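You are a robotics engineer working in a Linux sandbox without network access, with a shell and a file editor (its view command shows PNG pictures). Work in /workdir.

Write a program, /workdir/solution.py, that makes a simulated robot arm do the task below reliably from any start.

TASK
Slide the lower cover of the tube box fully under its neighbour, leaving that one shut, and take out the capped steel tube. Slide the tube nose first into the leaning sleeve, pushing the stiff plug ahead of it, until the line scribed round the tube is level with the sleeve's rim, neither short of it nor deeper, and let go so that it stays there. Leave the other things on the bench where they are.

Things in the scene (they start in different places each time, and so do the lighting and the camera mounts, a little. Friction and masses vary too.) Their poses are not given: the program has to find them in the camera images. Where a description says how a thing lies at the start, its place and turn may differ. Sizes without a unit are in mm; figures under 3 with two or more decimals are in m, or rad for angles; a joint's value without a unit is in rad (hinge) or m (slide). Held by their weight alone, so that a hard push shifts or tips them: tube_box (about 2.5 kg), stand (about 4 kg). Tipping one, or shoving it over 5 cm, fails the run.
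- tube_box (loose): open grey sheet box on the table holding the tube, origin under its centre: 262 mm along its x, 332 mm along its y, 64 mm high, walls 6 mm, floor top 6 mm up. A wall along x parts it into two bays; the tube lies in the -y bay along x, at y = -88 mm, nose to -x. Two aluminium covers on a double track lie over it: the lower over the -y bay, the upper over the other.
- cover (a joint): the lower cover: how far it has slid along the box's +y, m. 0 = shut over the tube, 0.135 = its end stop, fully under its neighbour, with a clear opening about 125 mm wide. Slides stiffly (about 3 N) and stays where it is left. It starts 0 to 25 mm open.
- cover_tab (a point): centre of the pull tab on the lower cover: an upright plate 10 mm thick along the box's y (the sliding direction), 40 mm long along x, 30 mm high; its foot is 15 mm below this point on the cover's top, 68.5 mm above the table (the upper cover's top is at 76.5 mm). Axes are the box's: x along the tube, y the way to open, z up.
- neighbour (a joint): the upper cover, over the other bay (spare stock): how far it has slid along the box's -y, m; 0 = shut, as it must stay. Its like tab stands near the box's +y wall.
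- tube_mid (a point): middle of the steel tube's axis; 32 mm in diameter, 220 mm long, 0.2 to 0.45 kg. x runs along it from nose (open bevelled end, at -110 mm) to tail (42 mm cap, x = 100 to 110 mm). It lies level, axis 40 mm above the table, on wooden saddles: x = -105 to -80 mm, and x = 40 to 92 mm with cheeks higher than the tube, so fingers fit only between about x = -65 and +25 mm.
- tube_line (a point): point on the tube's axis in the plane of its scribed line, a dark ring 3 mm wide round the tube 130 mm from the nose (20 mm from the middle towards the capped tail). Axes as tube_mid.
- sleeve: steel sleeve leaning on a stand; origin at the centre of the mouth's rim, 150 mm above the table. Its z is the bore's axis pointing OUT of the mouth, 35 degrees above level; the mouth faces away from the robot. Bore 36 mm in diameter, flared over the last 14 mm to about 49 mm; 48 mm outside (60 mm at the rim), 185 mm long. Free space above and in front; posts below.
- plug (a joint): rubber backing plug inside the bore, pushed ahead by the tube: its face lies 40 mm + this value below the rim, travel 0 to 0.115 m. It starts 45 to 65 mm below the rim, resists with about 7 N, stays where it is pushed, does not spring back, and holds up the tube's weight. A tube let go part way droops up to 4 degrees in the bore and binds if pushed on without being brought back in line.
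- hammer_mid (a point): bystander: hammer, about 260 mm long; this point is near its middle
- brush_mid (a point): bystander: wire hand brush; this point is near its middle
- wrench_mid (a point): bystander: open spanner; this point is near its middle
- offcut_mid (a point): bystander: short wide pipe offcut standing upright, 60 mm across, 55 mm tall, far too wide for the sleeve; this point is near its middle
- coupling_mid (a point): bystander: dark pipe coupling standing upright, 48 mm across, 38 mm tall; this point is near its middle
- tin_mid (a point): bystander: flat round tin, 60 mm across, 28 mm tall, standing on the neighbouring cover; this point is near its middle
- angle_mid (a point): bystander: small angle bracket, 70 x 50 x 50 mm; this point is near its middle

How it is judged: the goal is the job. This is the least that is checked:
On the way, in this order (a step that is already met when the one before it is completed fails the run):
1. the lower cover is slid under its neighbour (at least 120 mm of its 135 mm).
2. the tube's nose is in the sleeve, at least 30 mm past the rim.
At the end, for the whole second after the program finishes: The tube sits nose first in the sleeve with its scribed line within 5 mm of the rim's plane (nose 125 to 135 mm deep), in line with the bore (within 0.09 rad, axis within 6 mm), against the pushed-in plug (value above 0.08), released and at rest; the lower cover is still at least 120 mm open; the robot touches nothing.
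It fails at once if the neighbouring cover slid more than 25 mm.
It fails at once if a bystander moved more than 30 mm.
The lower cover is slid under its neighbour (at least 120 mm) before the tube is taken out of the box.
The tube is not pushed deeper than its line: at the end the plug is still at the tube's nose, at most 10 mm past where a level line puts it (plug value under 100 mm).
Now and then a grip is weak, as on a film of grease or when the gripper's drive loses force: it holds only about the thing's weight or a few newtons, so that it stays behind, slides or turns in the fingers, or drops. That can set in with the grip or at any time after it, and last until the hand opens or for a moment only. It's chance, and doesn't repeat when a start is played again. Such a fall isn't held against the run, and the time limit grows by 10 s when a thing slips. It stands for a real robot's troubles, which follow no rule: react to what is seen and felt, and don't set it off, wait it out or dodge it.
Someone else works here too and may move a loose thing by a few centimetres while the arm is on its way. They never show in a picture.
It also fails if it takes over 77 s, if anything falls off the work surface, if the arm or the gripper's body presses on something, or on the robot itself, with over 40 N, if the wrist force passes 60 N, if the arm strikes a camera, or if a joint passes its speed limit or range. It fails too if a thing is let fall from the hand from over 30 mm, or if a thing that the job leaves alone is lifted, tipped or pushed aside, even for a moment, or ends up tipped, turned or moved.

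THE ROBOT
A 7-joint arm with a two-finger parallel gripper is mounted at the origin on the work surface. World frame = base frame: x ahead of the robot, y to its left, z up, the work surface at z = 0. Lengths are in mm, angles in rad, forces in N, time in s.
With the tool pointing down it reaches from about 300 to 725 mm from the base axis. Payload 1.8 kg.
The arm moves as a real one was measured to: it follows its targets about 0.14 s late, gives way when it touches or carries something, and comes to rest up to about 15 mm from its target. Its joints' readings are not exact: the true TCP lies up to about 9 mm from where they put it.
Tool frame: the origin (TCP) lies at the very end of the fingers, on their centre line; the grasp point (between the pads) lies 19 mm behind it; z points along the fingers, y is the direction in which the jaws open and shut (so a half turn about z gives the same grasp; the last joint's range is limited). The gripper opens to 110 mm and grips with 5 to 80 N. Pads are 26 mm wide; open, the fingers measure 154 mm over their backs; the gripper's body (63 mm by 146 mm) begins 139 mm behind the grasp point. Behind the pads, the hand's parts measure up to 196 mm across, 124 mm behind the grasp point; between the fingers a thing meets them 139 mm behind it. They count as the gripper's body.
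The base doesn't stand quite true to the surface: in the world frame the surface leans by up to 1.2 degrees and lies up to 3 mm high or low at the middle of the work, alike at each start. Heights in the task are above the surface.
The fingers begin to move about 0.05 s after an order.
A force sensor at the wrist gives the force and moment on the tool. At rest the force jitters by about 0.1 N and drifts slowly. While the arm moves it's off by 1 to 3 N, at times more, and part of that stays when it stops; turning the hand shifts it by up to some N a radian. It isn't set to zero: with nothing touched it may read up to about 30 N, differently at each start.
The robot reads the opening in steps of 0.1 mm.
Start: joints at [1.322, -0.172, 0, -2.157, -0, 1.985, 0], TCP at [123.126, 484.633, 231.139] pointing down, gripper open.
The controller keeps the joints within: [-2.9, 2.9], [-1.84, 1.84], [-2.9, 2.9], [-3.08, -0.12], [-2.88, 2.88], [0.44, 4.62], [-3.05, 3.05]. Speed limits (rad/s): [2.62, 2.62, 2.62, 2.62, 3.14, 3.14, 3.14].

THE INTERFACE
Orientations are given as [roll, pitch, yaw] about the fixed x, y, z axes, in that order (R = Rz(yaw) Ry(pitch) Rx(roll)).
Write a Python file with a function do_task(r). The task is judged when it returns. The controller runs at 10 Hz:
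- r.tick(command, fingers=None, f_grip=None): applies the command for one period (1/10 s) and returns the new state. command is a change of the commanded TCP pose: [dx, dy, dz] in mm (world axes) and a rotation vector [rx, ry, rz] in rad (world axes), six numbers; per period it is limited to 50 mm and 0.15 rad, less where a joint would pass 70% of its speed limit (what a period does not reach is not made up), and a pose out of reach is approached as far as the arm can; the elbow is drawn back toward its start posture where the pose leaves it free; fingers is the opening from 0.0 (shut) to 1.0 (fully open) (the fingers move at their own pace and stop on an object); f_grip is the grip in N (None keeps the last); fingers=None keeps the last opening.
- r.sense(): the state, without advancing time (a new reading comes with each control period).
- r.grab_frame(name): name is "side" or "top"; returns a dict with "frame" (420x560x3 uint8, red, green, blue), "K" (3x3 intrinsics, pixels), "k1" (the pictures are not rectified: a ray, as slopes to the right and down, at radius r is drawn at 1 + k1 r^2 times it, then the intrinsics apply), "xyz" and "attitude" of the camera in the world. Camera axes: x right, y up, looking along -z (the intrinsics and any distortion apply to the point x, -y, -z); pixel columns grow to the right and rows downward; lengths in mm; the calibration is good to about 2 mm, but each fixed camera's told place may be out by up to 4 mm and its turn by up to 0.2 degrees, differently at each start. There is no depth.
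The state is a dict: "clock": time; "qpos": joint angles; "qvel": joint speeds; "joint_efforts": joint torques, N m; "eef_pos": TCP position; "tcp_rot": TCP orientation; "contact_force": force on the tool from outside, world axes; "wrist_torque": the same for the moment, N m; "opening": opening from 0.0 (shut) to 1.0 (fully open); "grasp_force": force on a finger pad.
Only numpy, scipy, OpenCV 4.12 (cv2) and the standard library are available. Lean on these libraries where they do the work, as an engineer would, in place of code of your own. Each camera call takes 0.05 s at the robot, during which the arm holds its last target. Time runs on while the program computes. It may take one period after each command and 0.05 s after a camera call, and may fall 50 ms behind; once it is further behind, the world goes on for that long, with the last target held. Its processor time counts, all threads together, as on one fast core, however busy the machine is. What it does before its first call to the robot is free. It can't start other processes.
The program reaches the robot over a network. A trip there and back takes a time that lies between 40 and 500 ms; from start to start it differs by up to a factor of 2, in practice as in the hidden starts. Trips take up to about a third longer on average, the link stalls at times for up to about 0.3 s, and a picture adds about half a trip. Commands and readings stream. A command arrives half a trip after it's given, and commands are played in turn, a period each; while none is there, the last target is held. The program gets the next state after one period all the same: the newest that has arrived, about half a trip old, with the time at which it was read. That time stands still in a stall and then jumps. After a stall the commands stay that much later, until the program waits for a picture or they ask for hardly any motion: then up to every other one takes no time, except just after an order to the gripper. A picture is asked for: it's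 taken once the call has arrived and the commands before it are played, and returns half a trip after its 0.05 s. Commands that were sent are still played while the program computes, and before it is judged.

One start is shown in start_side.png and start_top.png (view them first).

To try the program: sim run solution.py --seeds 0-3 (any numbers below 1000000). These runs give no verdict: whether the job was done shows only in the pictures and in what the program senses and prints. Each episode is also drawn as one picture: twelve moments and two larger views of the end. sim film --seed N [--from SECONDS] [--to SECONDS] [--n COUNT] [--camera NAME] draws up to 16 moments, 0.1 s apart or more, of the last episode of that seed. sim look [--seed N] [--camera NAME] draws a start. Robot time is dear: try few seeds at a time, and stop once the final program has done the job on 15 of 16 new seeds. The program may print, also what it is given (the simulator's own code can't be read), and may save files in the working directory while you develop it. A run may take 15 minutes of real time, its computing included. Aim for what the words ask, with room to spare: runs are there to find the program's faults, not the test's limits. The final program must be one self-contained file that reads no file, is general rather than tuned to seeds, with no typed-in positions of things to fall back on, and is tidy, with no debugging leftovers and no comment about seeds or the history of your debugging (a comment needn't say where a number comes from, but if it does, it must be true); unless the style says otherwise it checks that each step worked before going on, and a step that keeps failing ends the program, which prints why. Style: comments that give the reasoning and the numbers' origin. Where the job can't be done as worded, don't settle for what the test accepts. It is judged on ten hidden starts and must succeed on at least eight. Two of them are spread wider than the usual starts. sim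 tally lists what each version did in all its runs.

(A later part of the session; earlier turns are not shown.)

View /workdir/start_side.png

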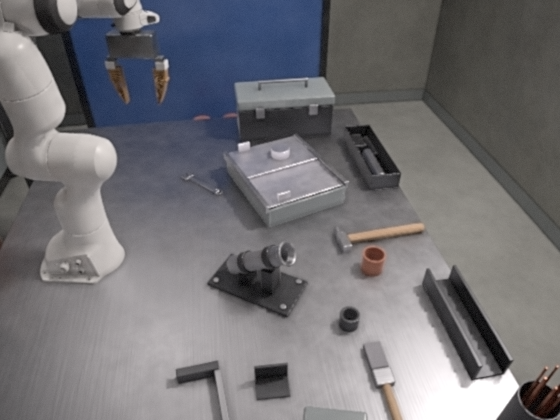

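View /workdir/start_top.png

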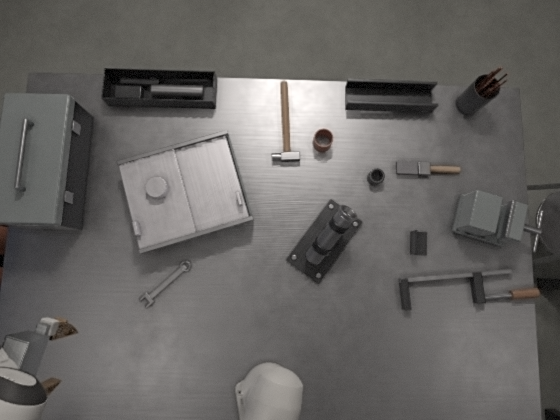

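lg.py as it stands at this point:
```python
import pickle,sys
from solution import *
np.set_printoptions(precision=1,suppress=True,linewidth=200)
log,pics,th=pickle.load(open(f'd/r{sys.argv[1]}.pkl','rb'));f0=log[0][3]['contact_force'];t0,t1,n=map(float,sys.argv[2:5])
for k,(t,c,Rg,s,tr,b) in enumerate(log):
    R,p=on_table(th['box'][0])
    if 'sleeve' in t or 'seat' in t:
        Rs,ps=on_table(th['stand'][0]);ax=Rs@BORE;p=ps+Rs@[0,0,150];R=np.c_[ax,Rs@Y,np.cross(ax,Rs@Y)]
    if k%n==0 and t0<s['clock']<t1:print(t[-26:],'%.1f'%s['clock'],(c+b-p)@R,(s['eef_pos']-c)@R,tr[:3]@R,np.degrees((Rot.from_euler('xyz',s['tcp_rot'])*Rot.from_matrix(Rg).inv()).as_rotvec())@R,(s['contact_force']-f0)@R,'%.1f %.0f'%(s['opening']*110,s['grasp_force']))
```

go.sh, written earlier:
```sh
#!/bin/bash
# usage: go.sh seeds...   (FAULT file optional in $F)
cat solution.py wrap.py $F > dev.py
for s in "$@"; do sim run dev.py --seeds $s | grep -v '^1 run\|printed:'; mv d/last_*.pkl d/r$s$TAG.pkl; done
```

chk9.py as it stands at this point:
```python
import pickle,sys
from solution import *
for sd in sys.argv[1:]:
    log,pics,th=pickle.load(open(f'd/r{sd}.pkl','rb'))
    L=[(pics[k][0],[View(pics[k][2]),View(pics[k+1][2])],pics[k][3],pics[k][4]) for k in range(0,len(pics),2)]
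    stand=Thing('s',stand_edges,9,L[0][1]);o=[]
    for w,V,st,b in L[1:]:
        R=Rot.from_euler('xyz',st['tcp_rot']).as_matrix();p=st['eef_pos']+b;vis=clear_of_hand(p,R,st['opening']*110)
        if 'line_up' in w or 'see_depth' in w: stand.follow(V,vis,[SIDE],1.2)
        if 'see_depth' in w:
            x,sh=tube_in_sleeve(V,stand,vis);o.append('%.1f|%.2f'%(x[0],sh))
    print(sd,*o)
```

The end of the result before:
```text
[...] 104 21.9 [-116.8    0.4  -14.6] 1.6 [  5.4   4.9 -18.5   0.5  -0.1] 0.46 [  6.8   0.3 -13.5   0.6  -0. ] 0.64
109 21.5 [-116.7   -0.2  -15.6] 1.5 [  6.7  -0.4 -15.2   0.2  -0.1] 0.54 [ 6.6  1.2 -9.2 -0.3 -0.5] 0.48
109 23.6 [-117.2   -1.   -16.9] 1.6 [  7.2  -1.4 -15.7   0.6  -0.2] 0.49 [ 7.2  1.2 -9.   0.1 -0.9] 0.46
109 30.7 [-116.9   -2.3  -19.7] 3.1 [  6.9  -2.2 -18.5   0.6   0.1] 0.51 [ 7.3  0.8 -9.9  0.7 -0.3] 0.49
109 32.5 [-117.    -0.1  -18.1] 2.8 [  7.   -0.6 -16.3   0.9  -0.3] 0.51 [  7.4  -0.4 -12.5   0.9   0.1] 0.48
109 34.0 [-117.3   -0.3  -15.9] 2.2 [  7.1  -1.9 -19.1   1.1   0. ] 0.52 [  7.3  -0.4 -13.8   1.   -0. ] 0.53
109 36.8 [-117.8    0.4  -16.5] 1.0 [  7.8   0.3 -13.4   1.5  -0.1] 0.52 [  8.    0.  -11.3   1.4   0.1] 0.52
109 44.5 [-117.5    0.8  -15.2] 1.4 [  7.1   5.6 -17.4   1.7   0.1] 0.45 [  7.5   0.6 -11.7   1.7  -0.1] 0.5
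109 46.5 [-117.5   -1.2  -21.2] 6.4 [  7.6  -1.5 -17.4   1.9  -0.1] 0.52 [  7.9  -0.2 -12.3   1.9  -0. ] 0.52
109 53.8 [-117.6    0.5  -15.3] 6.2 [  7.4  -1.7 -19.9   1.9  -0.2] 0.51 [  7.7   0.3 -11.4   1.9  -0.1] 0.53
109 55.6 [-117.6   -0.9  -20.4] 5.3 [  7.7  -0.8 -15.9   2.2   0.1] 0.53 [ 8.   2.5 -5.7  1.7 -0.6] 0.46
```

```bash
cd /workdir && cp d/r109.pkl d/r109x.pkl; ./go.sh 109; sed -i "s/o.append('%.1f|%.2f'%(x\[0\],sh))/o.append('%.1f %.1f %.1f|%.2f  '%(x[0],*np.degrees(x[1:]),sh))/" chk9.py; OMP_NUM_THREADS=1 python3 chk9.py 109 104 4 11 31a 8 12 13 14 15 16 17; OMP_NUM_THREADS=1 python3 chk.py 109 104
```

View /workdir/d/a.png

```text
seed 109: ran (46.73 s, 2.79 s of it while the program computed)
  peaks (forces smoothed over 0.04 s; joint_speed as a share of its limit): {'wrist_N': 5.74, 'joint_speed': 0.23}
     10.2 s  cover open by 134.7 mm
     17.4 s  tube lifted
     29.3 s  nose 82.5 mm deep
     35.5 s  the push ended with the nose about 82 mm deep; gripping anew
     45.0 s  let go with the nose 131.8 mm deep
    bias [-0.1 -3.1 -2.7]
109 82.5 1.1 0.2|0.71   81.9 4.4 -0.2|0.65   82.3 4.8 -0.5|0.63   82.2 4.7 -0.4|0.65   123.5 0.1 0.2|0.63   131.8 2.4 -0.0|0.71  
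104 83.3 -2.0 0.2|0.79   82.5 4.7 -0.1|0.73   123.2 0.9 -1.1|0.75   130.0 2.6 -0.7|0.80  
4 87.5 0.8 0.0|0.79   86.6 3.5 -0.0|0.67   129.1 2.7 0.8|0.65   130.6 2.0 0.4|0.71  
11 87.9 0.2 0.2|0.74   87.1 3.5 -0.9|0.75   123.4 1.4 0.1|0.71   129.4 2.3 0.0|0.72  
31a 85.7 0.4 0.1|0.68   85.7 4.0 -0.3|0.68   123.4 1.4 0.6|0.71   130.2 1.9 -0.3|0.70  
8 87.8 0.2 0.5|0.75   87.5 4.2 0.3|0.73   117.4 2.1 0.3|0.76   117.1 1.9 0.4|0.80   117.0 1.7 0.5|0.78   124.8 2.0 0.5|0.75   130.4 1.9 0.4|0.77  
12 83.7 0.5 -0.8|0.80   83.7 3.6 -0.1|0.70   123.9 1.6 -1.2|0.71   130.9 2.0 -0.2|0.75  
13 91.3 -0.4 0.5|0.76   90.6 3.4 -0.6|0.73   126.0 0.8 -0.2|0.58   130.3 2.1 -0.3|0.69  
14 84.4 1.2 0.7|0.78   83.1 3.8 -0.2|0.70   124.9 1.1 -0.5|0.66   130.0 2.8 0.3|0.66  
15 86.8 0.5 -0.5|0.85   86.4 4.3 0.6|0.70   122.7 0.4 -1.2|0.68   130.1 2.0 0.0|0.80  
16 85.7 1.5 0.2|0.82   85.3 3.2 -0.4|0.69   125.7 1.7 0.7|0.71   130.1 2.4 0.1|0.82  
17 86.6 0.3 -0.6|0.80   86.4 4.0 1.0|0.74   123.4 0.8 1.6|0.76   130.9 2.4 0.3|0.79  
109 box (0.1 0.4 -0.2|0.66) (-0.1 -0.5 0.0|0.76) (0.3 -0.6 -0.2|0.76) (-0.2 -0.3 -0.2|0.71) (-1.5 0.3 -0.1|0.40)
109 stand (0.1 0.1 0.0|0.78) (0.2 0.1 -0.0|0.79) (0.1 0.2 0.0|0.80) (0.0 -0.0 -0.0|0.78) (-0.0 -0.1 -0.1|0.77) (0.0 -0.0 -0.0|0.78) (0.0 0.1 -0.0|0.77) (-0.0 0.1 0.0|0.77)
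104 box (0.3 0.2 -0.2|0.84) (0.5 -0.2 -0.2|0.84) (0.3 -0.2 -0.2|0.82) (0.2 0.1 -0.2|0.83) (-0.3 1.2 -0.1|0.57)
104 stand (-0.1 -0.2 -0.1|0.79) (-0.0 -0.2 -0.1|0.79) (0.1 -0.4 -0.2|0.82) (0.0 -0.4 -0.2|0.81) (0.1 -0.4 -0.2|0.82) (0.0 -0.2 -0.1|0.83)
```

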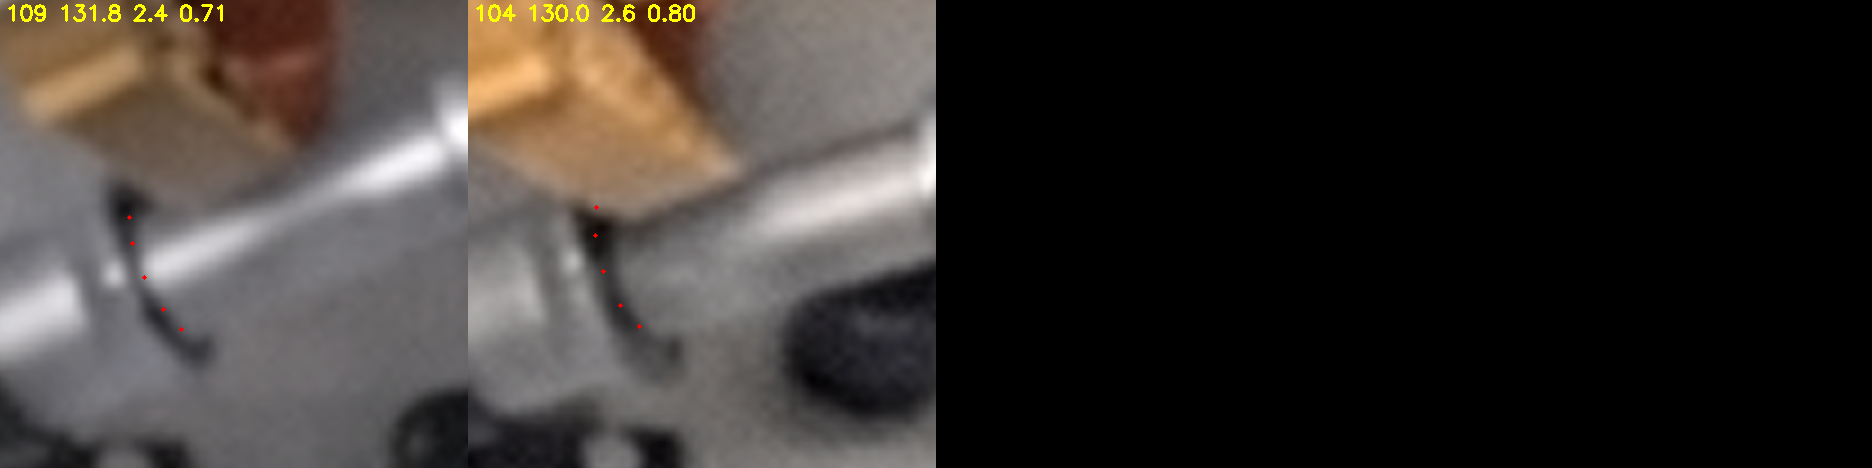

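```bash
cd /workdir && python3 lg.py 109 31 38 2
```

```text
seat/reach_tail 31.1 [ 84.5  -0.1 -25.2] [-22.2   4.   14.3] [ 6.5 -1.3  1.9] [ 0.3 -0.8  0.2] [-0.2 -0.8  0.3] 62.0 0
seat/reach_tail 31.3 [ 94.6  -0.  -26.3] [-15.4   4.4  11.8] [ 7.2 -3.3 -1.8] [ 0.3 -0.8  0.1] [-1.1  0.5  0. ] 62.0 0
seat/reach_tail 31.5 [ 96.   -0.  -26.5] [-3.7  2.3  4.6] [ 7.2 -5.  -5. ] [ 0.3 -0.4 -0. ] [ 0.8  0.6 -0. ] 62.0 0
ail/measure/see_depth/look 31.7 [ 96.   -0.  -26.5] [ 1.6 -0.6 -1.7] [ 7.  -5.8 -6.2] [ 0.2 -0.3 -0.1] [ 0.4 -0.2  0.1] 62.0 0
ail/measure/see_depth/look 31.9 [ 96.   -0.  -26.5] [ 1.2 -2.  -5.1] [ 7.  -5.8 -6.2] [ 0.2 -0.2 -0.1] [-0.3 -0.2  0.5] 62.0 0
seat/push_to_line/close 32.6 [ 96.   -0.  -26.5] [ 1.7 -2.5 -5.1] [ 7.  -5.8 -6.2] [ 0.1 -0.2 -0. ] [ 0.   0.3 -0. ] 61.4 0
seat/push_to_line/close 32.8 [ 96.   -0.  -26.5] [ 1.7 -2.3 -5.1] [ 7.  -5.8 -6.2] [ 0.1 -0.1 -0.1] [0.3 0.7 0.5] 28.3 70
seat/push_to_line/close 33.0 [ 96.   -0.  -26.5] [ 1.7 -2.3 -5.1] [ 7.  -5.8 -6.2] [ 0.1 -0.1 -0.1] [0.4 0.9 0.2] 27.6 37
seat/push_to_line/close 33.2 [ 96.   -0.  -26.5] [ 1.7 -2.4 -5.1] [ 7.  -5.8 -6.2] [ 0.  -0.1 -0.1] [0.3 1.1 0.2] 28.2 22
seat/push_to_line/close 33.4 [ 96.   -0.  -26.5] [ 1.6 -2.5 -5.1] [ 7.  -5.8 -6.2] [-0.  -0.1 -0. ] [0.4 0.4 0.2] 49.0 0
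seat/push_to_line/close 33.6 [ 96.   -0.  -26.5] [ 1.6 -2.6 -5. ] [ 7.  -5.8 -6.2] [-0.  -0.1 -0. ] [0.2 0.3 0.2] 25.8 70
seat/push_to_line 33.8 [ 97.7   0.  -24.2] [-0.1 -2.5 -7.4] [ 6.6 -5.2 -5.1] [-0.   1.9 -0. ] [-0.7  0.3  0.2] 27.5 38
seat/push_to_line 34.0 [ 99.4   0.  -21.8] [ -0.4  -2.9 -11.1] [ 5.9 -4.1 -2.8] [-0.2  3.  -0.4] [-2.7  1.2  3.1] 27.5 38
sh_to_line/push_tube/relax 34.2 [ 99.   -2.9 -32.9] [ 0.8  0.1 -0.8] [ 5.3 -3.4 -1.2] [-0.  -0.7 -0.1] [-0.1  0.8  1.3] 27.5 38
ine/measure/see_depth/look 34.4 [ 99.   -2.9 -32.9] [0.6 0.4 0.2] [ 5.3 -3.4 -1.2] [ 0.1 -0.2  0. ] [ 0.2  0.1 -0.8] 27.5 38
seat/relax 35.1 [ 99.6  -2.5 -33. ] [-0.  0. -0.] [ 5.3 -3.4 -1.2] [0. 0. 0.] [ 0.2  0.2 -0.5] 27.5 38
seat 35.3 [ 99.6  -2.5 -33. ] [-0.  0. -0.] [ 5.3 -3.4 -1.2] [-0.  0.  0.] [ 0.6  0.3 -0.3] 28.2 23
seat 35.5 [ 99.6  -2.5 -33. ] [-0.  0. -0.] [ 5.3 -3.4 -1.2] [-0.  0.  0.] [ 0.2  0.1 -0.1] 60.7 0
seat/reach_tail 35.7 [ 96.8  -0.7 -30.2] [ 2.  -1.2 -2.8] [ 5.3 -3.4 -1.2] [-0.  -1.4 -0.2] [-0.   0.7 -0. ] 62.0 0
seat/reach_tail 35.9 [ 95.8  -0.  -29.2] [ 0.2 -0.1 -2.1] [ 5.6 -3.6 -0.8] [ 0.2 -0.5 -0.1] [-0.   0.9 -0.3] 62.0 0
ail/measure/see_depth/look 36.1 [ 95.8  -0.  -29.2] [ 1.6 -0.5 -0.5] [ 5.7 -3.8 -0.4] [ 0.2 -0.2 -0. ] [ 0.5 -0.  -0.1] 62.0 0
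seat/push_to_line/close 36.8 [ 95.8  -0.  -29.2] [ 1.6 -0.7 -0.4] [ 5.7 -3.8 -0.4] [ 0.2 -0.2 -0. ] [0.4 0.3 0. ] 61.4 0
seat/push_to_line/close 37.0 [ 95.8  -0.  -29.2] [ 1.6 -0.7 -0.4] [ 5.7 -3.8 -0.4] [ 0.2 -0.2 -0. ] [ 0.2  0.3 -0.1] 25.8 70
seat/push_to_line 37.1 [ 96.1   0.  -28.1] [ 1.2 -0.7 -1.4] [ 5.7 -3.8 -0.4] [ 0.2  0.3 -0. ] [ 0.1  0.1 -0.2] 25.8 70
seat/push_to_line 37.4 [ 97.9  -0.  -22.7] [-0.3 -1.  -6.9] [ 5.  -3.5 -0.2] [ 0.1  2.5 -0. ] [-1.1  1.   0.3] 25.8 70
seat/push_to_line 37.5 [ 99.1  -0.  -19.2] [ -0.8  -2.1 -11.3] [ 4.3 -2.9  0.5] [-0.2  3.  -0.5] [-2.3  1.2  3.6] 25.8 70
sh_to_line/push_tube/press 37.8 [ 94.3   0.  -20. ] [ 4.3 -2.5 -8.8] [ 3.9 -2.4  2.3] [-0.4  1.6 -0.6] [-0.9  0.8  1. ] 25.8 70
sh_to_line/push_tube/press 38.0 [ 89.5   0.  -20.3] [ 9.  -2.4 -7.2] [ 3.9 -2.4  4.6] [-0.4  1.1 -0.5] [ 1.2  0.4 -0.3] 25.8 70
```

```bash
cd /workdir && cat > chk12.py <<'E'
import pickle,sys,glob,itertools
for f in sorted(glob.glob('d/r*.pkl')):
    log,pics,th=pickle.load(open(f,'rb'));o=[]
    for k,g in itertools.groupby(log,lambda e:(round(e[3]['grasp_force']/4),round(e[3]['opening']*110)) if 20<e[3]['opening']*110<36 and e[3]['grasp_force']>0 else None):
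        g=list(g)
        if k and len(g)>1:o.append('%s[%.0f-%.0f] %.0fN/%.1f'%(g[0][0][:4],g[0][3]['clock'],g[-1][3]['clock'],g[-1][3]['grasp_force'],g[-1][3]['opening']*110))
    print(f[3:-4],*o,sep='  ')
E
python3 chk12.py
```

```text
0  take[16-31] 70N/28.3  seat[34-40] 70N/28.3
10  take[16-18] 70N/28.3  star[19-27] 37N/27.6  star[27-30] 70N/25.8  seat[32-39] 70N/25.8
104  take[15-15] 70N/28.3  take[15-28] 70N/28.3  seat[31-36] 70N/28.3
109  take[16-30] 70N/28.3  star[30-30] 70N/28.3  seat[33-33] 37N/27.6  seat[34-35] 38N/27.5  seat[37-37] 70N/25.8  seat[37-38] 70N/25.8  seat[38-43] 70N/25.8
109x  take[16-39] 70N/28.3  star[39-49] 70N/28.3  star[49-58] 70N/28.3  star[58-58] 70N/28.3  star[58-61] 70N/28.3
11  take[15-32] 70N/28.3  seat[35-41] 70N/28.3
12  take[16-31] 70N/28.3  seat[34-35] 70N/28.3  seat[35-39] 70N/28.3
13  take[17-34] 70N/28.3  seat[37-37] 70N/28.3  seat[37-42] 70N/28.3
14  take[16-29] 70N/28.3  seat[32-36] 70N/28.3  seat[36-38] 70N/28.3
15  take[18-33] 70N/28.3  seat[36-36] 70N/28.3  seat[37-41] 70N/28.3
16  take[16-31] 70N/28.3  seat[33-39] 70N/28.3
17  take[15-16] 70N/28.3  take[16-30] 70N/28.3  seat[33-33] 70N/28.3  seat[33-34] 70N/28.3  seat[34-34] 70N/28.3  seat[34-38] 70N/28.3
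2  take[15-28] 70N/28.3  star[28-30] 70N/28.3  seat[34-38] 70N/28.3
20a  take[18-18] 70N/28.3  take[18-18] 70N/28.3  take[18-20] 70N/28.3  reco[39-39] 72N/28.3  reco[39-39] 19N/28.9  reco[66-80] 66N/26.3  star[80-83] 8N/29.9  star[86-87] 70N/25.8
21a  take[16-18] 70N/28.3
22a  take[16-17] 70N/28.3  take[17-21] 70N/28.3  reco[37-52] 70N/28.3  seat[54-55] 70N/28.3  seat[55-55] 70N/28.3  seat[55-55] 70N/28.3  seat[55-62] 70N/28.3
23a  take[18-18] 70N/28.3  take[18-22] 70N/28.3  reco[39-53] 70N/28.3  seat[57-57] 70N/28.3  seat[57-58] 70N/28.3  seat[59-64] 70N/28.3
24a  take[15-17] 70N/28.3  reco[31-32] 70N/28.3  reco[32-45] 70N/28.3  seat[48-54] 70N/28.3  seat[55-56] 70N/25.8
25b  take[17-28] 70N/28.3  star[28-30] 0N/33.6  star[30-31] 70N/28.3  seat[35-36] 70N/28.3  seat[36-36] 70N/28.3  seat[36-37] 70N/28.3  seat[37-40] 68N/25.9  seat[40-44] 70N/25.8
26d  take[17-18] 70N/28.3  star[18-18] 5N/30.7
27a  take[15-18] 70N/28.3  reco[34-34] 70N/28.3  reco[34-48] 70N/28.3  seat[51-56] 43N/27.1  seat[62-67] 19N/28.8  seat[73-80] 70N/25.8
28a  take[15-17] 70N/28.3  reco[32-46] 70N/28.3  seat[50-56] 70N/28.3
29d  take[16-18] 70N/28.3  star[18-22] 14N/29.6  star[22-31] 70N/28.3  star[31-31] 9N/29.9  star[31-32] 13N/29.9  star[34-48] 70N/28.3  seat[51-56] 14N/29.2  seat[62-68] 70N/25.8
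3  take[16-29] 70N/28.3  seat[33-33] 70N/28.3  seat[33-38] 70N/28.3
30a  take[16-16] 70N/28.3  reco[31-31] 71N/28.3  reco[31-45] 70N/28.3  seat[48-50] 70N/28.3  seat[50-51] 70N/28.3  seat[51-53] 70N/28.3  seat[53-53] 70N/28.3
31a  take[17-17] 70N/28.3  reco[30-32] 70N/28.3  star[32-32] 70N/28.3  star[32-32] 70N/28.3  star[33-44] 70N/28.3  seat[47-48] 70N/28.3  seat[48-52] 70N/28.3
4  take[17-30] 70N/28.3  seat[34-35] 70N/28.3  seat[35-38] 70N/28.3
5  take[16-30] 70N/28.3  seat[33-38] 70N/28.3
7  take[17-32] 70N/28.3  seat[35-35] 70N/28.3  seat[36-40] 70N/28.3
8  take[17-18] 70N/28.3  take[18-33] 70N/28.3  seat[36-38] 70N/28.3  seat[38-43] 70N/25.8  seat[48-53] 70N/25.8
9  take[17-31] 70N/28.3  seat[34-40] 70N/28.3
```

```bash
cd /workdir && python3 -m pyflakes solution.py; awk 'length>106{print FNR": "length}' solution.py; sed -n 22,32p solution.py; awk '/^def tube_in_hand/,/^def in_bore/' solution.py; awk '/def start_in_sleeve/,/def measure/' solution.py; md5sum solution.py; sim run solution.py --seeds 112-115 | grep -v "drawn\|printed"
```

```text
# The stand's frame lies on the bench under the mouth, with x the way the mouth faces.
MOUTH = np.array([0, 0, 150.0])
BORE = np.array([np.cos(np.radians(35)), 0, np.sin(np.radians(35))])
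HALF_TUBE = 110.0
LINE_DEPTH = 130.0
PAD_DEPTH = 17.0        # the tube's axis is held this far behind the finger tips
USUAL_PINCH = -15.0     # its z in the tool frame, midway between a pick in the box and on the bench
SLIGHT_DROOP = 0.01     # tilt at which the tube is pushed, so that it rests on the bore's floor
SEEN = 0.45             # share of its edges that proves a tube; a true one shows about 0.65


def tube_in_hand(views, pos, R, visible, expected):
    """The grip as it is seen, and the share of the tube that was seen."""
    def layout(x):
        # x: place along the tube that is gripped, that place's y and z in the tool, pitch, yaw
        axis = heading(x[..., 4], x[..., 3])
        middle = x[..., 1:2] * Y + x[..., 2:3] * Z - x[..., :1] * axis
        return pos + middle @ R.T, axis @ R.T

    def judge(x):
        # In some light the outline is faint, and the edges of the tube's shine fit as well, some
        # 13 mm off. The pick puts the axis within about 5 mm of its place, so favour that.
        return 0.75 + 0.25 * np.exp(-(x[1] ** 2 + (x[2] - USUAL_PINCH) ** 2) / 9 ** 2)

    # Pads keep the tube square to the jaws, but a weak grip lets it slide and pitch. A free
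    # pitch wanders on a faint outline, so the greater a slip, the better it must fit.
    alongs, fits = expected.along + np.arange(-21, 22, 3), []
    for z in (USUAL_PINCH - 3, USUAL_PINCH + 2):
        near = grid(alongs, np.arange(-6, 7, 3), [z], [expected.pitch], [0])
        fits.append(fit_tube(views, layout, near, [20, 3, 3, 0.01, 0.012], visible, 3, judge))
    x, share = max(fits, key=lambda f: f[1])
    pitches = np.radians(np.arange(-130, 131, 2.5))
    slipped = grid(np.arange(-95, 96, 5), [x[1]], [-23, -15, -7], pitches, [0])
    other, other_share = fit_tube(views, layout, slipped, [20, 3, 4, 0.2, 0.012], visible, 5, judge)
    if other_share > share + 0.08 + 0.04 * min(abs(other[3] - expected.pitch), 1.5):
        x, share = other, other_share
    return Grip.of(pos, R, *layout(x)), share


def in_bore(stand, depth, droop=0.0, skew=0.0):
    def start_in_sleeve(self):
        """Insert as far as the first grip allows and let go. Returns the tube's pose in the bore."""
        arm, stand = self.arm, self.stand
        misses = 0
        for _ in range(4):
            if not self.line_up():
                self.regrip_on_bench()
                continue
            # The tube's height is what is seen least well: if it met the rim, try above and below.
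            shift = (0, 7, -7, 0)[misses] * np.sign(USUAL_PINCH - self.grip.pinch[2])
            grip = Grip(self.grip.middle + shift * Z, self.grip.axis)
            depth = min(grip.room(), 92)

            def stop(remaining, force):     # the plug begins at 45 mm; before it, force means a miss
                return force > (7 if depth - remaining < 35 else 15)

            self.push_tube(grip, depth, 30, arm.force, stop)
            pose, share = self.see_depth()
            # Let go only if camera and arm both have the nose well in. The camera may show less,
            # as the fingers can slide along the tube, but much more is a false match.
            by_arm = self.depth_by_arm(grip)
            if share > SEEN and by_arm > 40 and 40 < pose[0] < by_arm + 12:
                self.say(f"nose {pose[0]:.1f} mm deep")
                arm.relax()
                arm.open(62)
                # The joints' sideways error shows in the grip: the jaws hold the tube in the middle.
                arm.correct(arm.R @ [0, grip.pinch[1], np.clip(grip.pinch[2] + PAD_DEPTH, -4, 4)])
                return np.array([pose[0], np.arctan(4.5 / (pose[0] - 14)), 0])  # drooping in its play
            self.say("the tube did not go in; backing out")
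            misses += int(by_arm < 20)
            arm.relax()
            arm.move(arm.pos + (by_arm + 55) * stand.R @ BORE, speed=70)
        raise Failure("the tube does not go into the sleeve")

    def depth_by_arm(self, grip):
        nose = self.arm.pos + self.arm.R @ grip.nose
        return (self.stand.at(*MOUTH) - nose) @ self.stand.R @ BORE

    def see_depth(self):
        views, visible = self.arm.look()
        self.follow_stand(views, visible)
        return tube_in_sleeve(views, self.stand, visible)

    def measure(self):
01d93d792be65bbb82085bb933527e1d  solution.py
seed 112: ran (45.21 s, 1.89 s of it while the program computed)
  peaks (forces smoothed over 0.04 s; joint_speed as a share of its limit): {'wrist_N': 6.68, 'joint_speed': 0.25}
      9.6 s  cover open by 134.7 mm
     16.7 s  tube lifted
     31.5 s  nose 81.9 mm deep
     43.5 s  let go with the nose 130.4 mm deep
seed 113: ran (40.88 s, 1.82 s of it while the program computed)
  peaks (forces smoothed over 0.04 s; joint_speed as a share of its limit): {'wrist_N': 7.11, 'joint_speed': 0.24}
      9.7 s  cover open by 134.8 mm
     16.4 s  tube lifted
     28.5 s  nose 83.5 mm deep
     39.4 s  let go with the nose 130.0 mm deep
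seed 114: ran (42.43 s, 1.82 s of it while the program computed)
  peaks (forces smoothed over 0.04 s; joint_speed as a share of its limit): {'wrist_N': 6.61, 'joint_speed': 0.3}
     11.9 s  cover open by 133.0 mm
     17.8 s  tube lifted
     30.4 s  nose 88.7 mm deep
     40.8 s  let go with the nose 130.1 mm deep
seed 115: ran (40.87 s, 1.79 s of it while the program computed)
  peaks (forces smoothed over 0.04 s; joint_speed as a share of its limit): {'wrist_N': 6.73, 'joint_speed': 0.23}
     10.1 s  cover open by 133.8 mm
     16.7 s  tube lifted
     28.6 s  nose 83.4 mm deep
     39.2 s  let go with the nose 129.8 mm deep
4 run
```

```bash
cd /workdir && sim run solution.py --seeds 116-119 | grep -v "drawn\|printed"
```

```text
seed 116: ran (44.32 s, 1.77 s of it while the program computed)
  peaks (forces smoothed over 0.04 s; joint_speed as a share of its limit): {'wrist_N': 8.43, 'joint_speed': 0.22}
     11.4 s  cover open by 133.5 mm
     17.9 s  tube lifted
     31.7 s  nose 86.0 mm deep
     42.6 s  let go with the nose 130.3 mm deep
seed 117: ran (42.18 s, 1.81 s of it while the program computed)
  peaks (forces smoothed over 0.04 s; joint_speed as a share of its limit): {'wrist_N': 7.61, 'joint_speed': 0.23}; upsets: ['stand was moved 29 mm at 19.0 s']
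      9.5 s  cover open by 134.9 mm
     16.3 s  tube lifted
     20.7 s  the stand has moved by 30 mm
     30.1 s  nose 91.1 mm deep
     40.5 s  let go with the nose 129.4 mm deep
seed 118: ran (49.5 s, 2.33 s of it while the program computed)
  peaks (forces smoothed over 0.04 s; joint_speed as a share of its limit): {'wrist_N': 8.37, 'joint_speed': 0.25}; upsets: ['stand was moved 15 mm at 23.6 s']
     10.1 s  cover open by 134.9 mm
     17.3 s  tube lifted
     30.1 s  the stand has moved by 15 mm
     30.1 s  nose 73.3 mm deep
     38.8 s  the push ended with the nose about 99 mm deep; gripping anew
     47.9 s  let go with the nose 130.5 mm deep
seed 119: ran (40.78 s, 1.86 s of it while the program computed)
  peaks (forces smoothed over 0.04 s; joint_speed as a share of its limit): {'wrist_N': 6.06, 'joint_speed': 0.28}; upsets: ['stand was moved 27 mm at 5.5 s']
     10.5 s  cover open by 135.1 mm
     17.2 s  tube lifted
     20.3 s  the stand has moved by 27 mm
     28.7 s  nose 86.6 mm deep
     39.1 s  let go with the nose 130.8 mm deep
4 run
```

```bash
cd /workdir && sim run solution.py --seeds 120-123 | grep -v "drawn\|printed"
```

```text
seed 120: ran (43.31 s, 2.12 s of it while the program computed)
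  peaks (forces smoothed over 0.04 s; joint_speed as a share of its limit): {'wrist_N': 7.15, 'joint_speed': 0.24}
     10.8 s  cover open by 135.3 mm
     17.9 s  tube lifted
     30.4 s  nose 85.7 mm deep
     41.6 s  let go with the nose 130.8 mm deep
seed 121: ran (52.28 s, 3.14 s of it while the program computed)
  peaks (forces smoothed over 0.04 s; joint_speed as a share of its limit): {'wrist_N': 8.3, 'joint_speed': 0.29}; upsets: ['stand was moved 15 mm at 26.3 s']
     12.2 s  cover open by 135.0 mm
     18.2 s  tube lifted
     28.0 s  the stand has moved by 15 mm
     28.0 s  the tube did not go in; backing out
     39.9 s  nose 82.5 mm deep
     50.6 s  let go with the nose 129.9 mm deep
seed 122: ran (51.31 s, 2.98 s of it while the program computed)
  peaks (forces smoothed over 0.04 s; joint_speed as a share of its limit): {'wrist_N': 9.42, 'joint_speed': 0.29}; upsets: ['stand was moved 25 mm at 25.0 s']
      9.7 s  cover open by 134.5 mm
     16.7 s  tube lifted
     26.5 s  the stand has moved by 25 mm
     26.5 s  the tube did not go in; backing out
     38.5 s  nose 87.1 mm deep
     49.7 s  let go with the nose 129.2 mm deep
seed 123: ran (41.26 s, 1.87 s of it while the program computed)
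  peaks (forces smoothed over 0.04 s; joint_speed as a share of its limit): {'wrist_N': 6.08, 'joint_speed': 0.34}; upsets: ['stand was moved 18 mm at 17.0 s']
      9.4 s  cover open by 135.0 mm
     16.1 s  tube lifted
     19.5 s  the stand has moved by 18 mm
     28.5 s  nose 87.1 mm deep
     39.6 s  let go with the nose 130.1 mm deep
4 run
```

```bash
cd /workdir && sim run solution.py --seeds 124-127 | grep -v "printed"; md5sum solution.py; sim tally
```

```text
seed 124: ran (43.45 s, 2.52 s of it while the program computed)
  peaks (forces smoothed over 0.04 s; joint_speed as a share of its limit): {'wrist_N': 7.67, 'joint_speed': 0.3}
     12.4 s  cover open by 136.5 mm
     18.4 s  tube lifted
     30.9 s  nose 85.2 mm deep
     41.8 s  let go with the nose 129.7 mm deep
seed 125: ran (44.35 s, 2.79 s of it while the program computed)
  peaks (forces smoothed over 0.04 s; joint_speed as a share of its limit): {'wrist_N': 6.14, 'joint_speed': 0.22}; upsets: ['stand was moved 32 mm at 22.2 s']
      9.8 s  cover open by 133.9 mm
     15.7 s  tube lifted
     22.8 s  the stand has moved by 32 mm
     32.0 s  nose 82.2 mm deep
     42.6 s  let go with the nose 129.5 mm deep
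seed 126: ran (59.76 s, 3.9 s of it while the program computed)
  peaks (forces smoothed over 0.04 s; joint_speed as a share of its limit): {'wrist_N': 8.15, 'joint_speed': 0.23}; upsets: ['stand was moved 18 mm at 24.4 s']
      9.8 s  cover open by 135.1 mm
     16.7 s  tube lifted
     26.2 s  the stand has moved by 18 mm
     26.2 s  the tube did not go in; backing out
     35.7 s  the tube did not go in; backing out
     47.9 s  nose 89.7 mm deep
     58.1 s  let go with the nose 130.1 mm deep
seed 127: ran (43.66 s, 1.91 s of it while the program computed)
  peaks (forces smoothed over 0.04 s; joint_speed as a share of its limit): {'wrist_N': 6.79, 'joint_speed': 0.29}
     11.9 s  cover open by 134.0 mm
     18.0 s  tube lifted
     31.4 s  nose 85.1 mm deep
     42.0 s  let go with the nose 129.5 mm deep
seed 124 drawn, picture: /workdir/pics/film_87_124.png
seed 125 drawn, picture: /workdir/pics/film_87_125.png
seed 126 drawn, picture: /workdir/pics/film_87_126.png
seed 127 drawn, picture: /workdir/pics/film_87_127.png
4 run
01d93d792be65bbb82085bb933527e1d  solution.py
versions 1-13: 43 runs
version 14, dev.py: 1 runs, on seeds 27; peak wrist force 10 N, highest fall 139 mm, largest shift of a thing to be left alone 1 mm
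version 15, dev.py: 1 runs, on seeds 29; peak wrist force 11 N, highest fall 1 mm, largest shift of a thing to be left alone 0 mm
version 16, dev.py: 3 runs, on seeds 10-12; peak wrist force 12 N, highest fall 0 mm, largest shift of a thing to be left alone 0 mm
version 17, dev.py: 6 runs, on seeds 12-17; peak wrist force 8 N, highest fall 1 mm, largest shift of a thing to be left alone 0 mm
version 18, dev.py: 1 runs, on seeds 30; peak wrist force 9 N, highest fall 0 mm, largest shift of a thing to be left alone 0 mm
version 19, dev.py: 1 runs, on seeds 31; peak wrist force 6 N, highest fall 0 mm, largest shift of a thing to be left alone 0 mm
version 20, solution.py: 8 runs, on seeds 100-107; peak wrist force 8 N, highest fall 1 mm, largest shift of a thing to be left alone 1 mm
version 21, dev.py: 1 runs, on seeds 104; peak wrist force 9 N, highest fall 1 mm, largest shift of a thing to be left alone 0 mm
version 22, solution.py: 4 runs, on seeds 108-111; peak wrist force 16 N, highest fall 95 mm, largest shift of a thing to be left alone 79 mm
version 23, dev.py: 1 runs, on seeds 109; peak wrist force 7 N, highest fall 0 mm, largest shift of a thing to be left alone 0 mm
version 24, dev.py: 1 runs, on seeds 109; peak wrist force 6 N, highest fall 0 mm, largest shift of a thing to be left alone 0 mm
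version 25, solution.py as it stands: 16 runs, on seeds 112-127; peak wrist force 9 N, highest fall 1 mm, largest shift of a thing to be left alone 1 mm
```

```bash
cd /workdir && python3 - <<'E'
import cv2,glob,numpy as np
ims=[]
for s in range(112,128):
    im=cv2.imread(glob.glob(f'pics/film_*_{s}.png')[0])[675+110:675+390,600+200:600+520]
    im=cv2.resize(im,None,fx=1.25,fy=1.25,interpolation=cv2.INTER_CUBIC);cv2.putText(im,str(s),(4,18),0,.6,(0,255,255),2);ims.append(im)
cv2.imwrite('d/a.png',np.vstack([np.hstack(ims[i:i+4]) for i in range(0,16,4)]))
E
grep -n -i "seed\|debug\|open(\|import " solution.py | grep -v "arm.open\|self.open\|def open"
```

View /workdir/d/a.png

```text
7:import copy
8:import itertools
9:from functools import cached_property
11:import cv2
12:import numpy as np
13:from scipy.spatial.transform import Rotation as Rot
```

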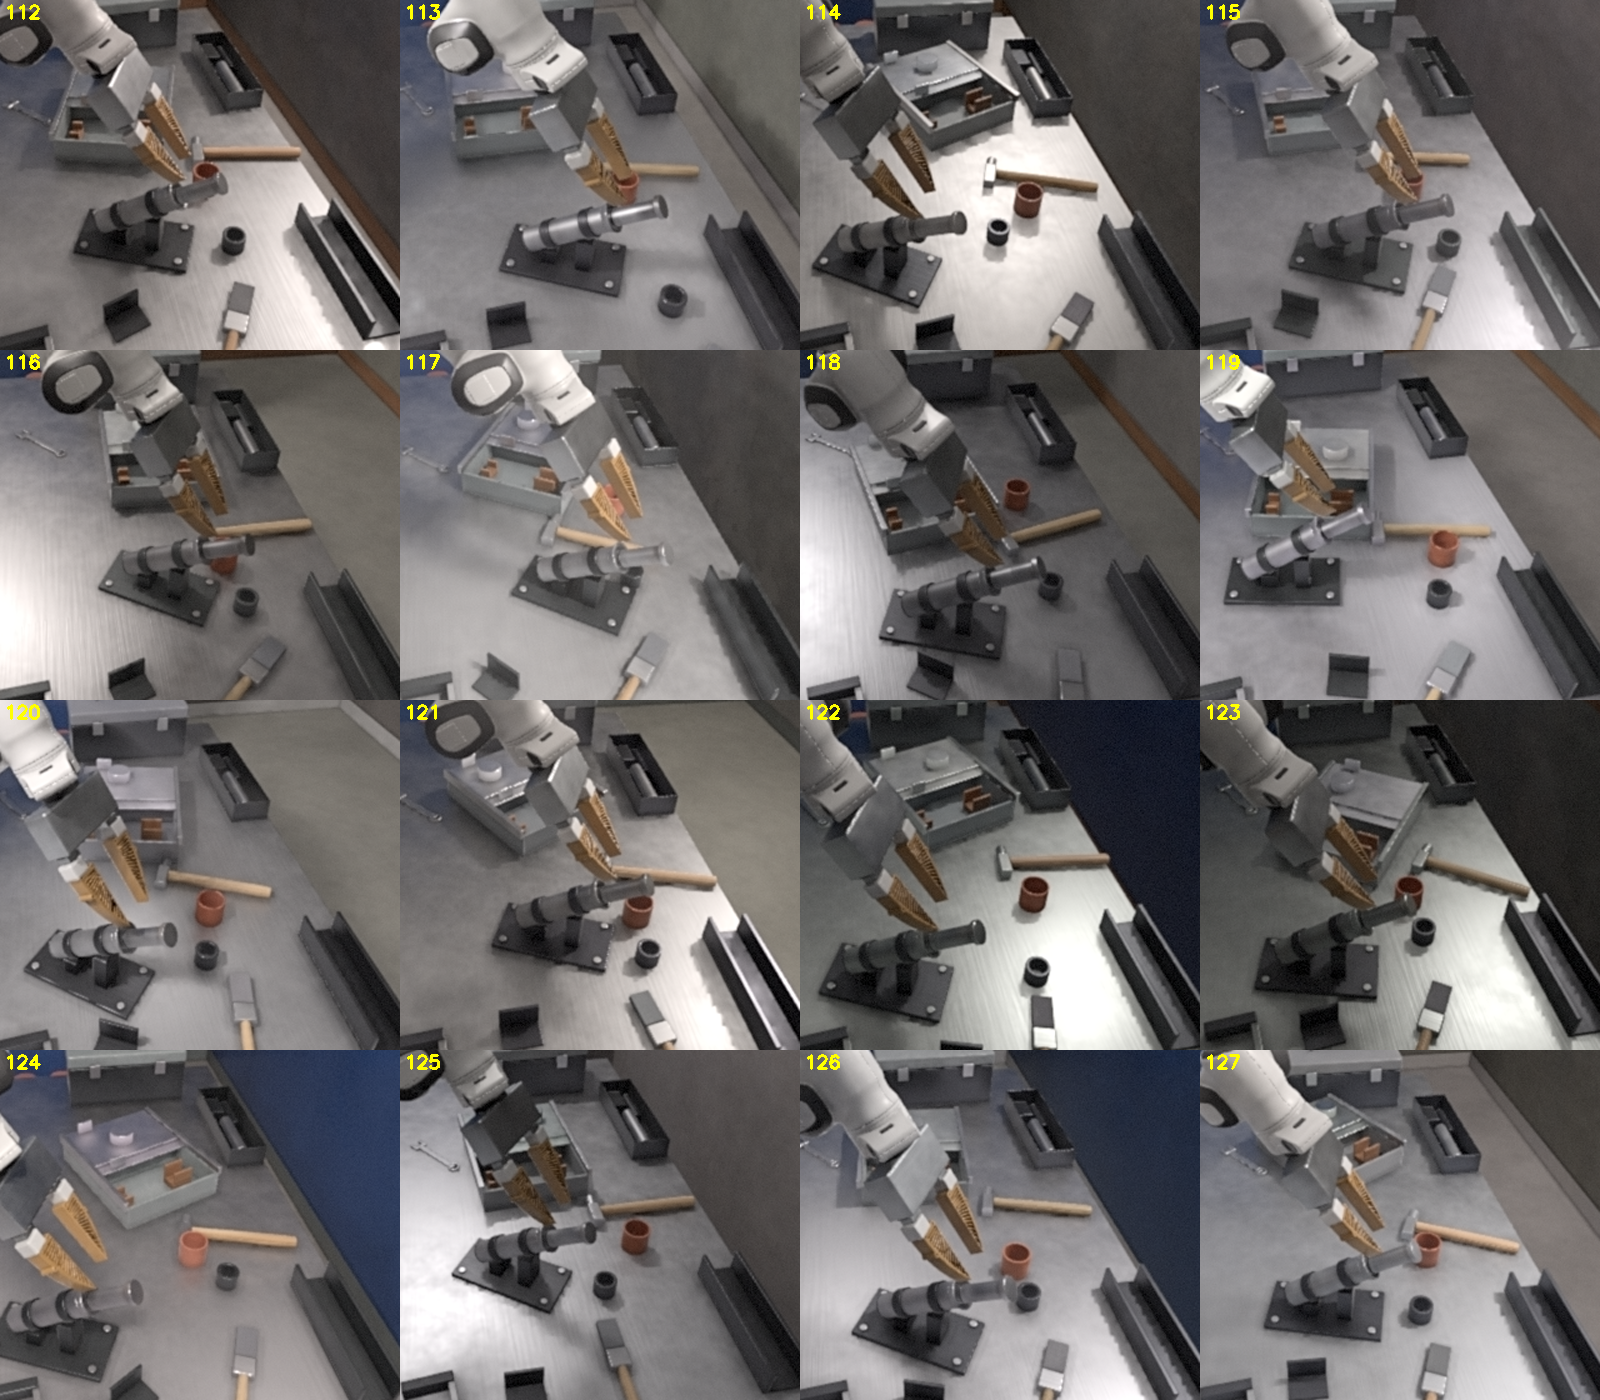

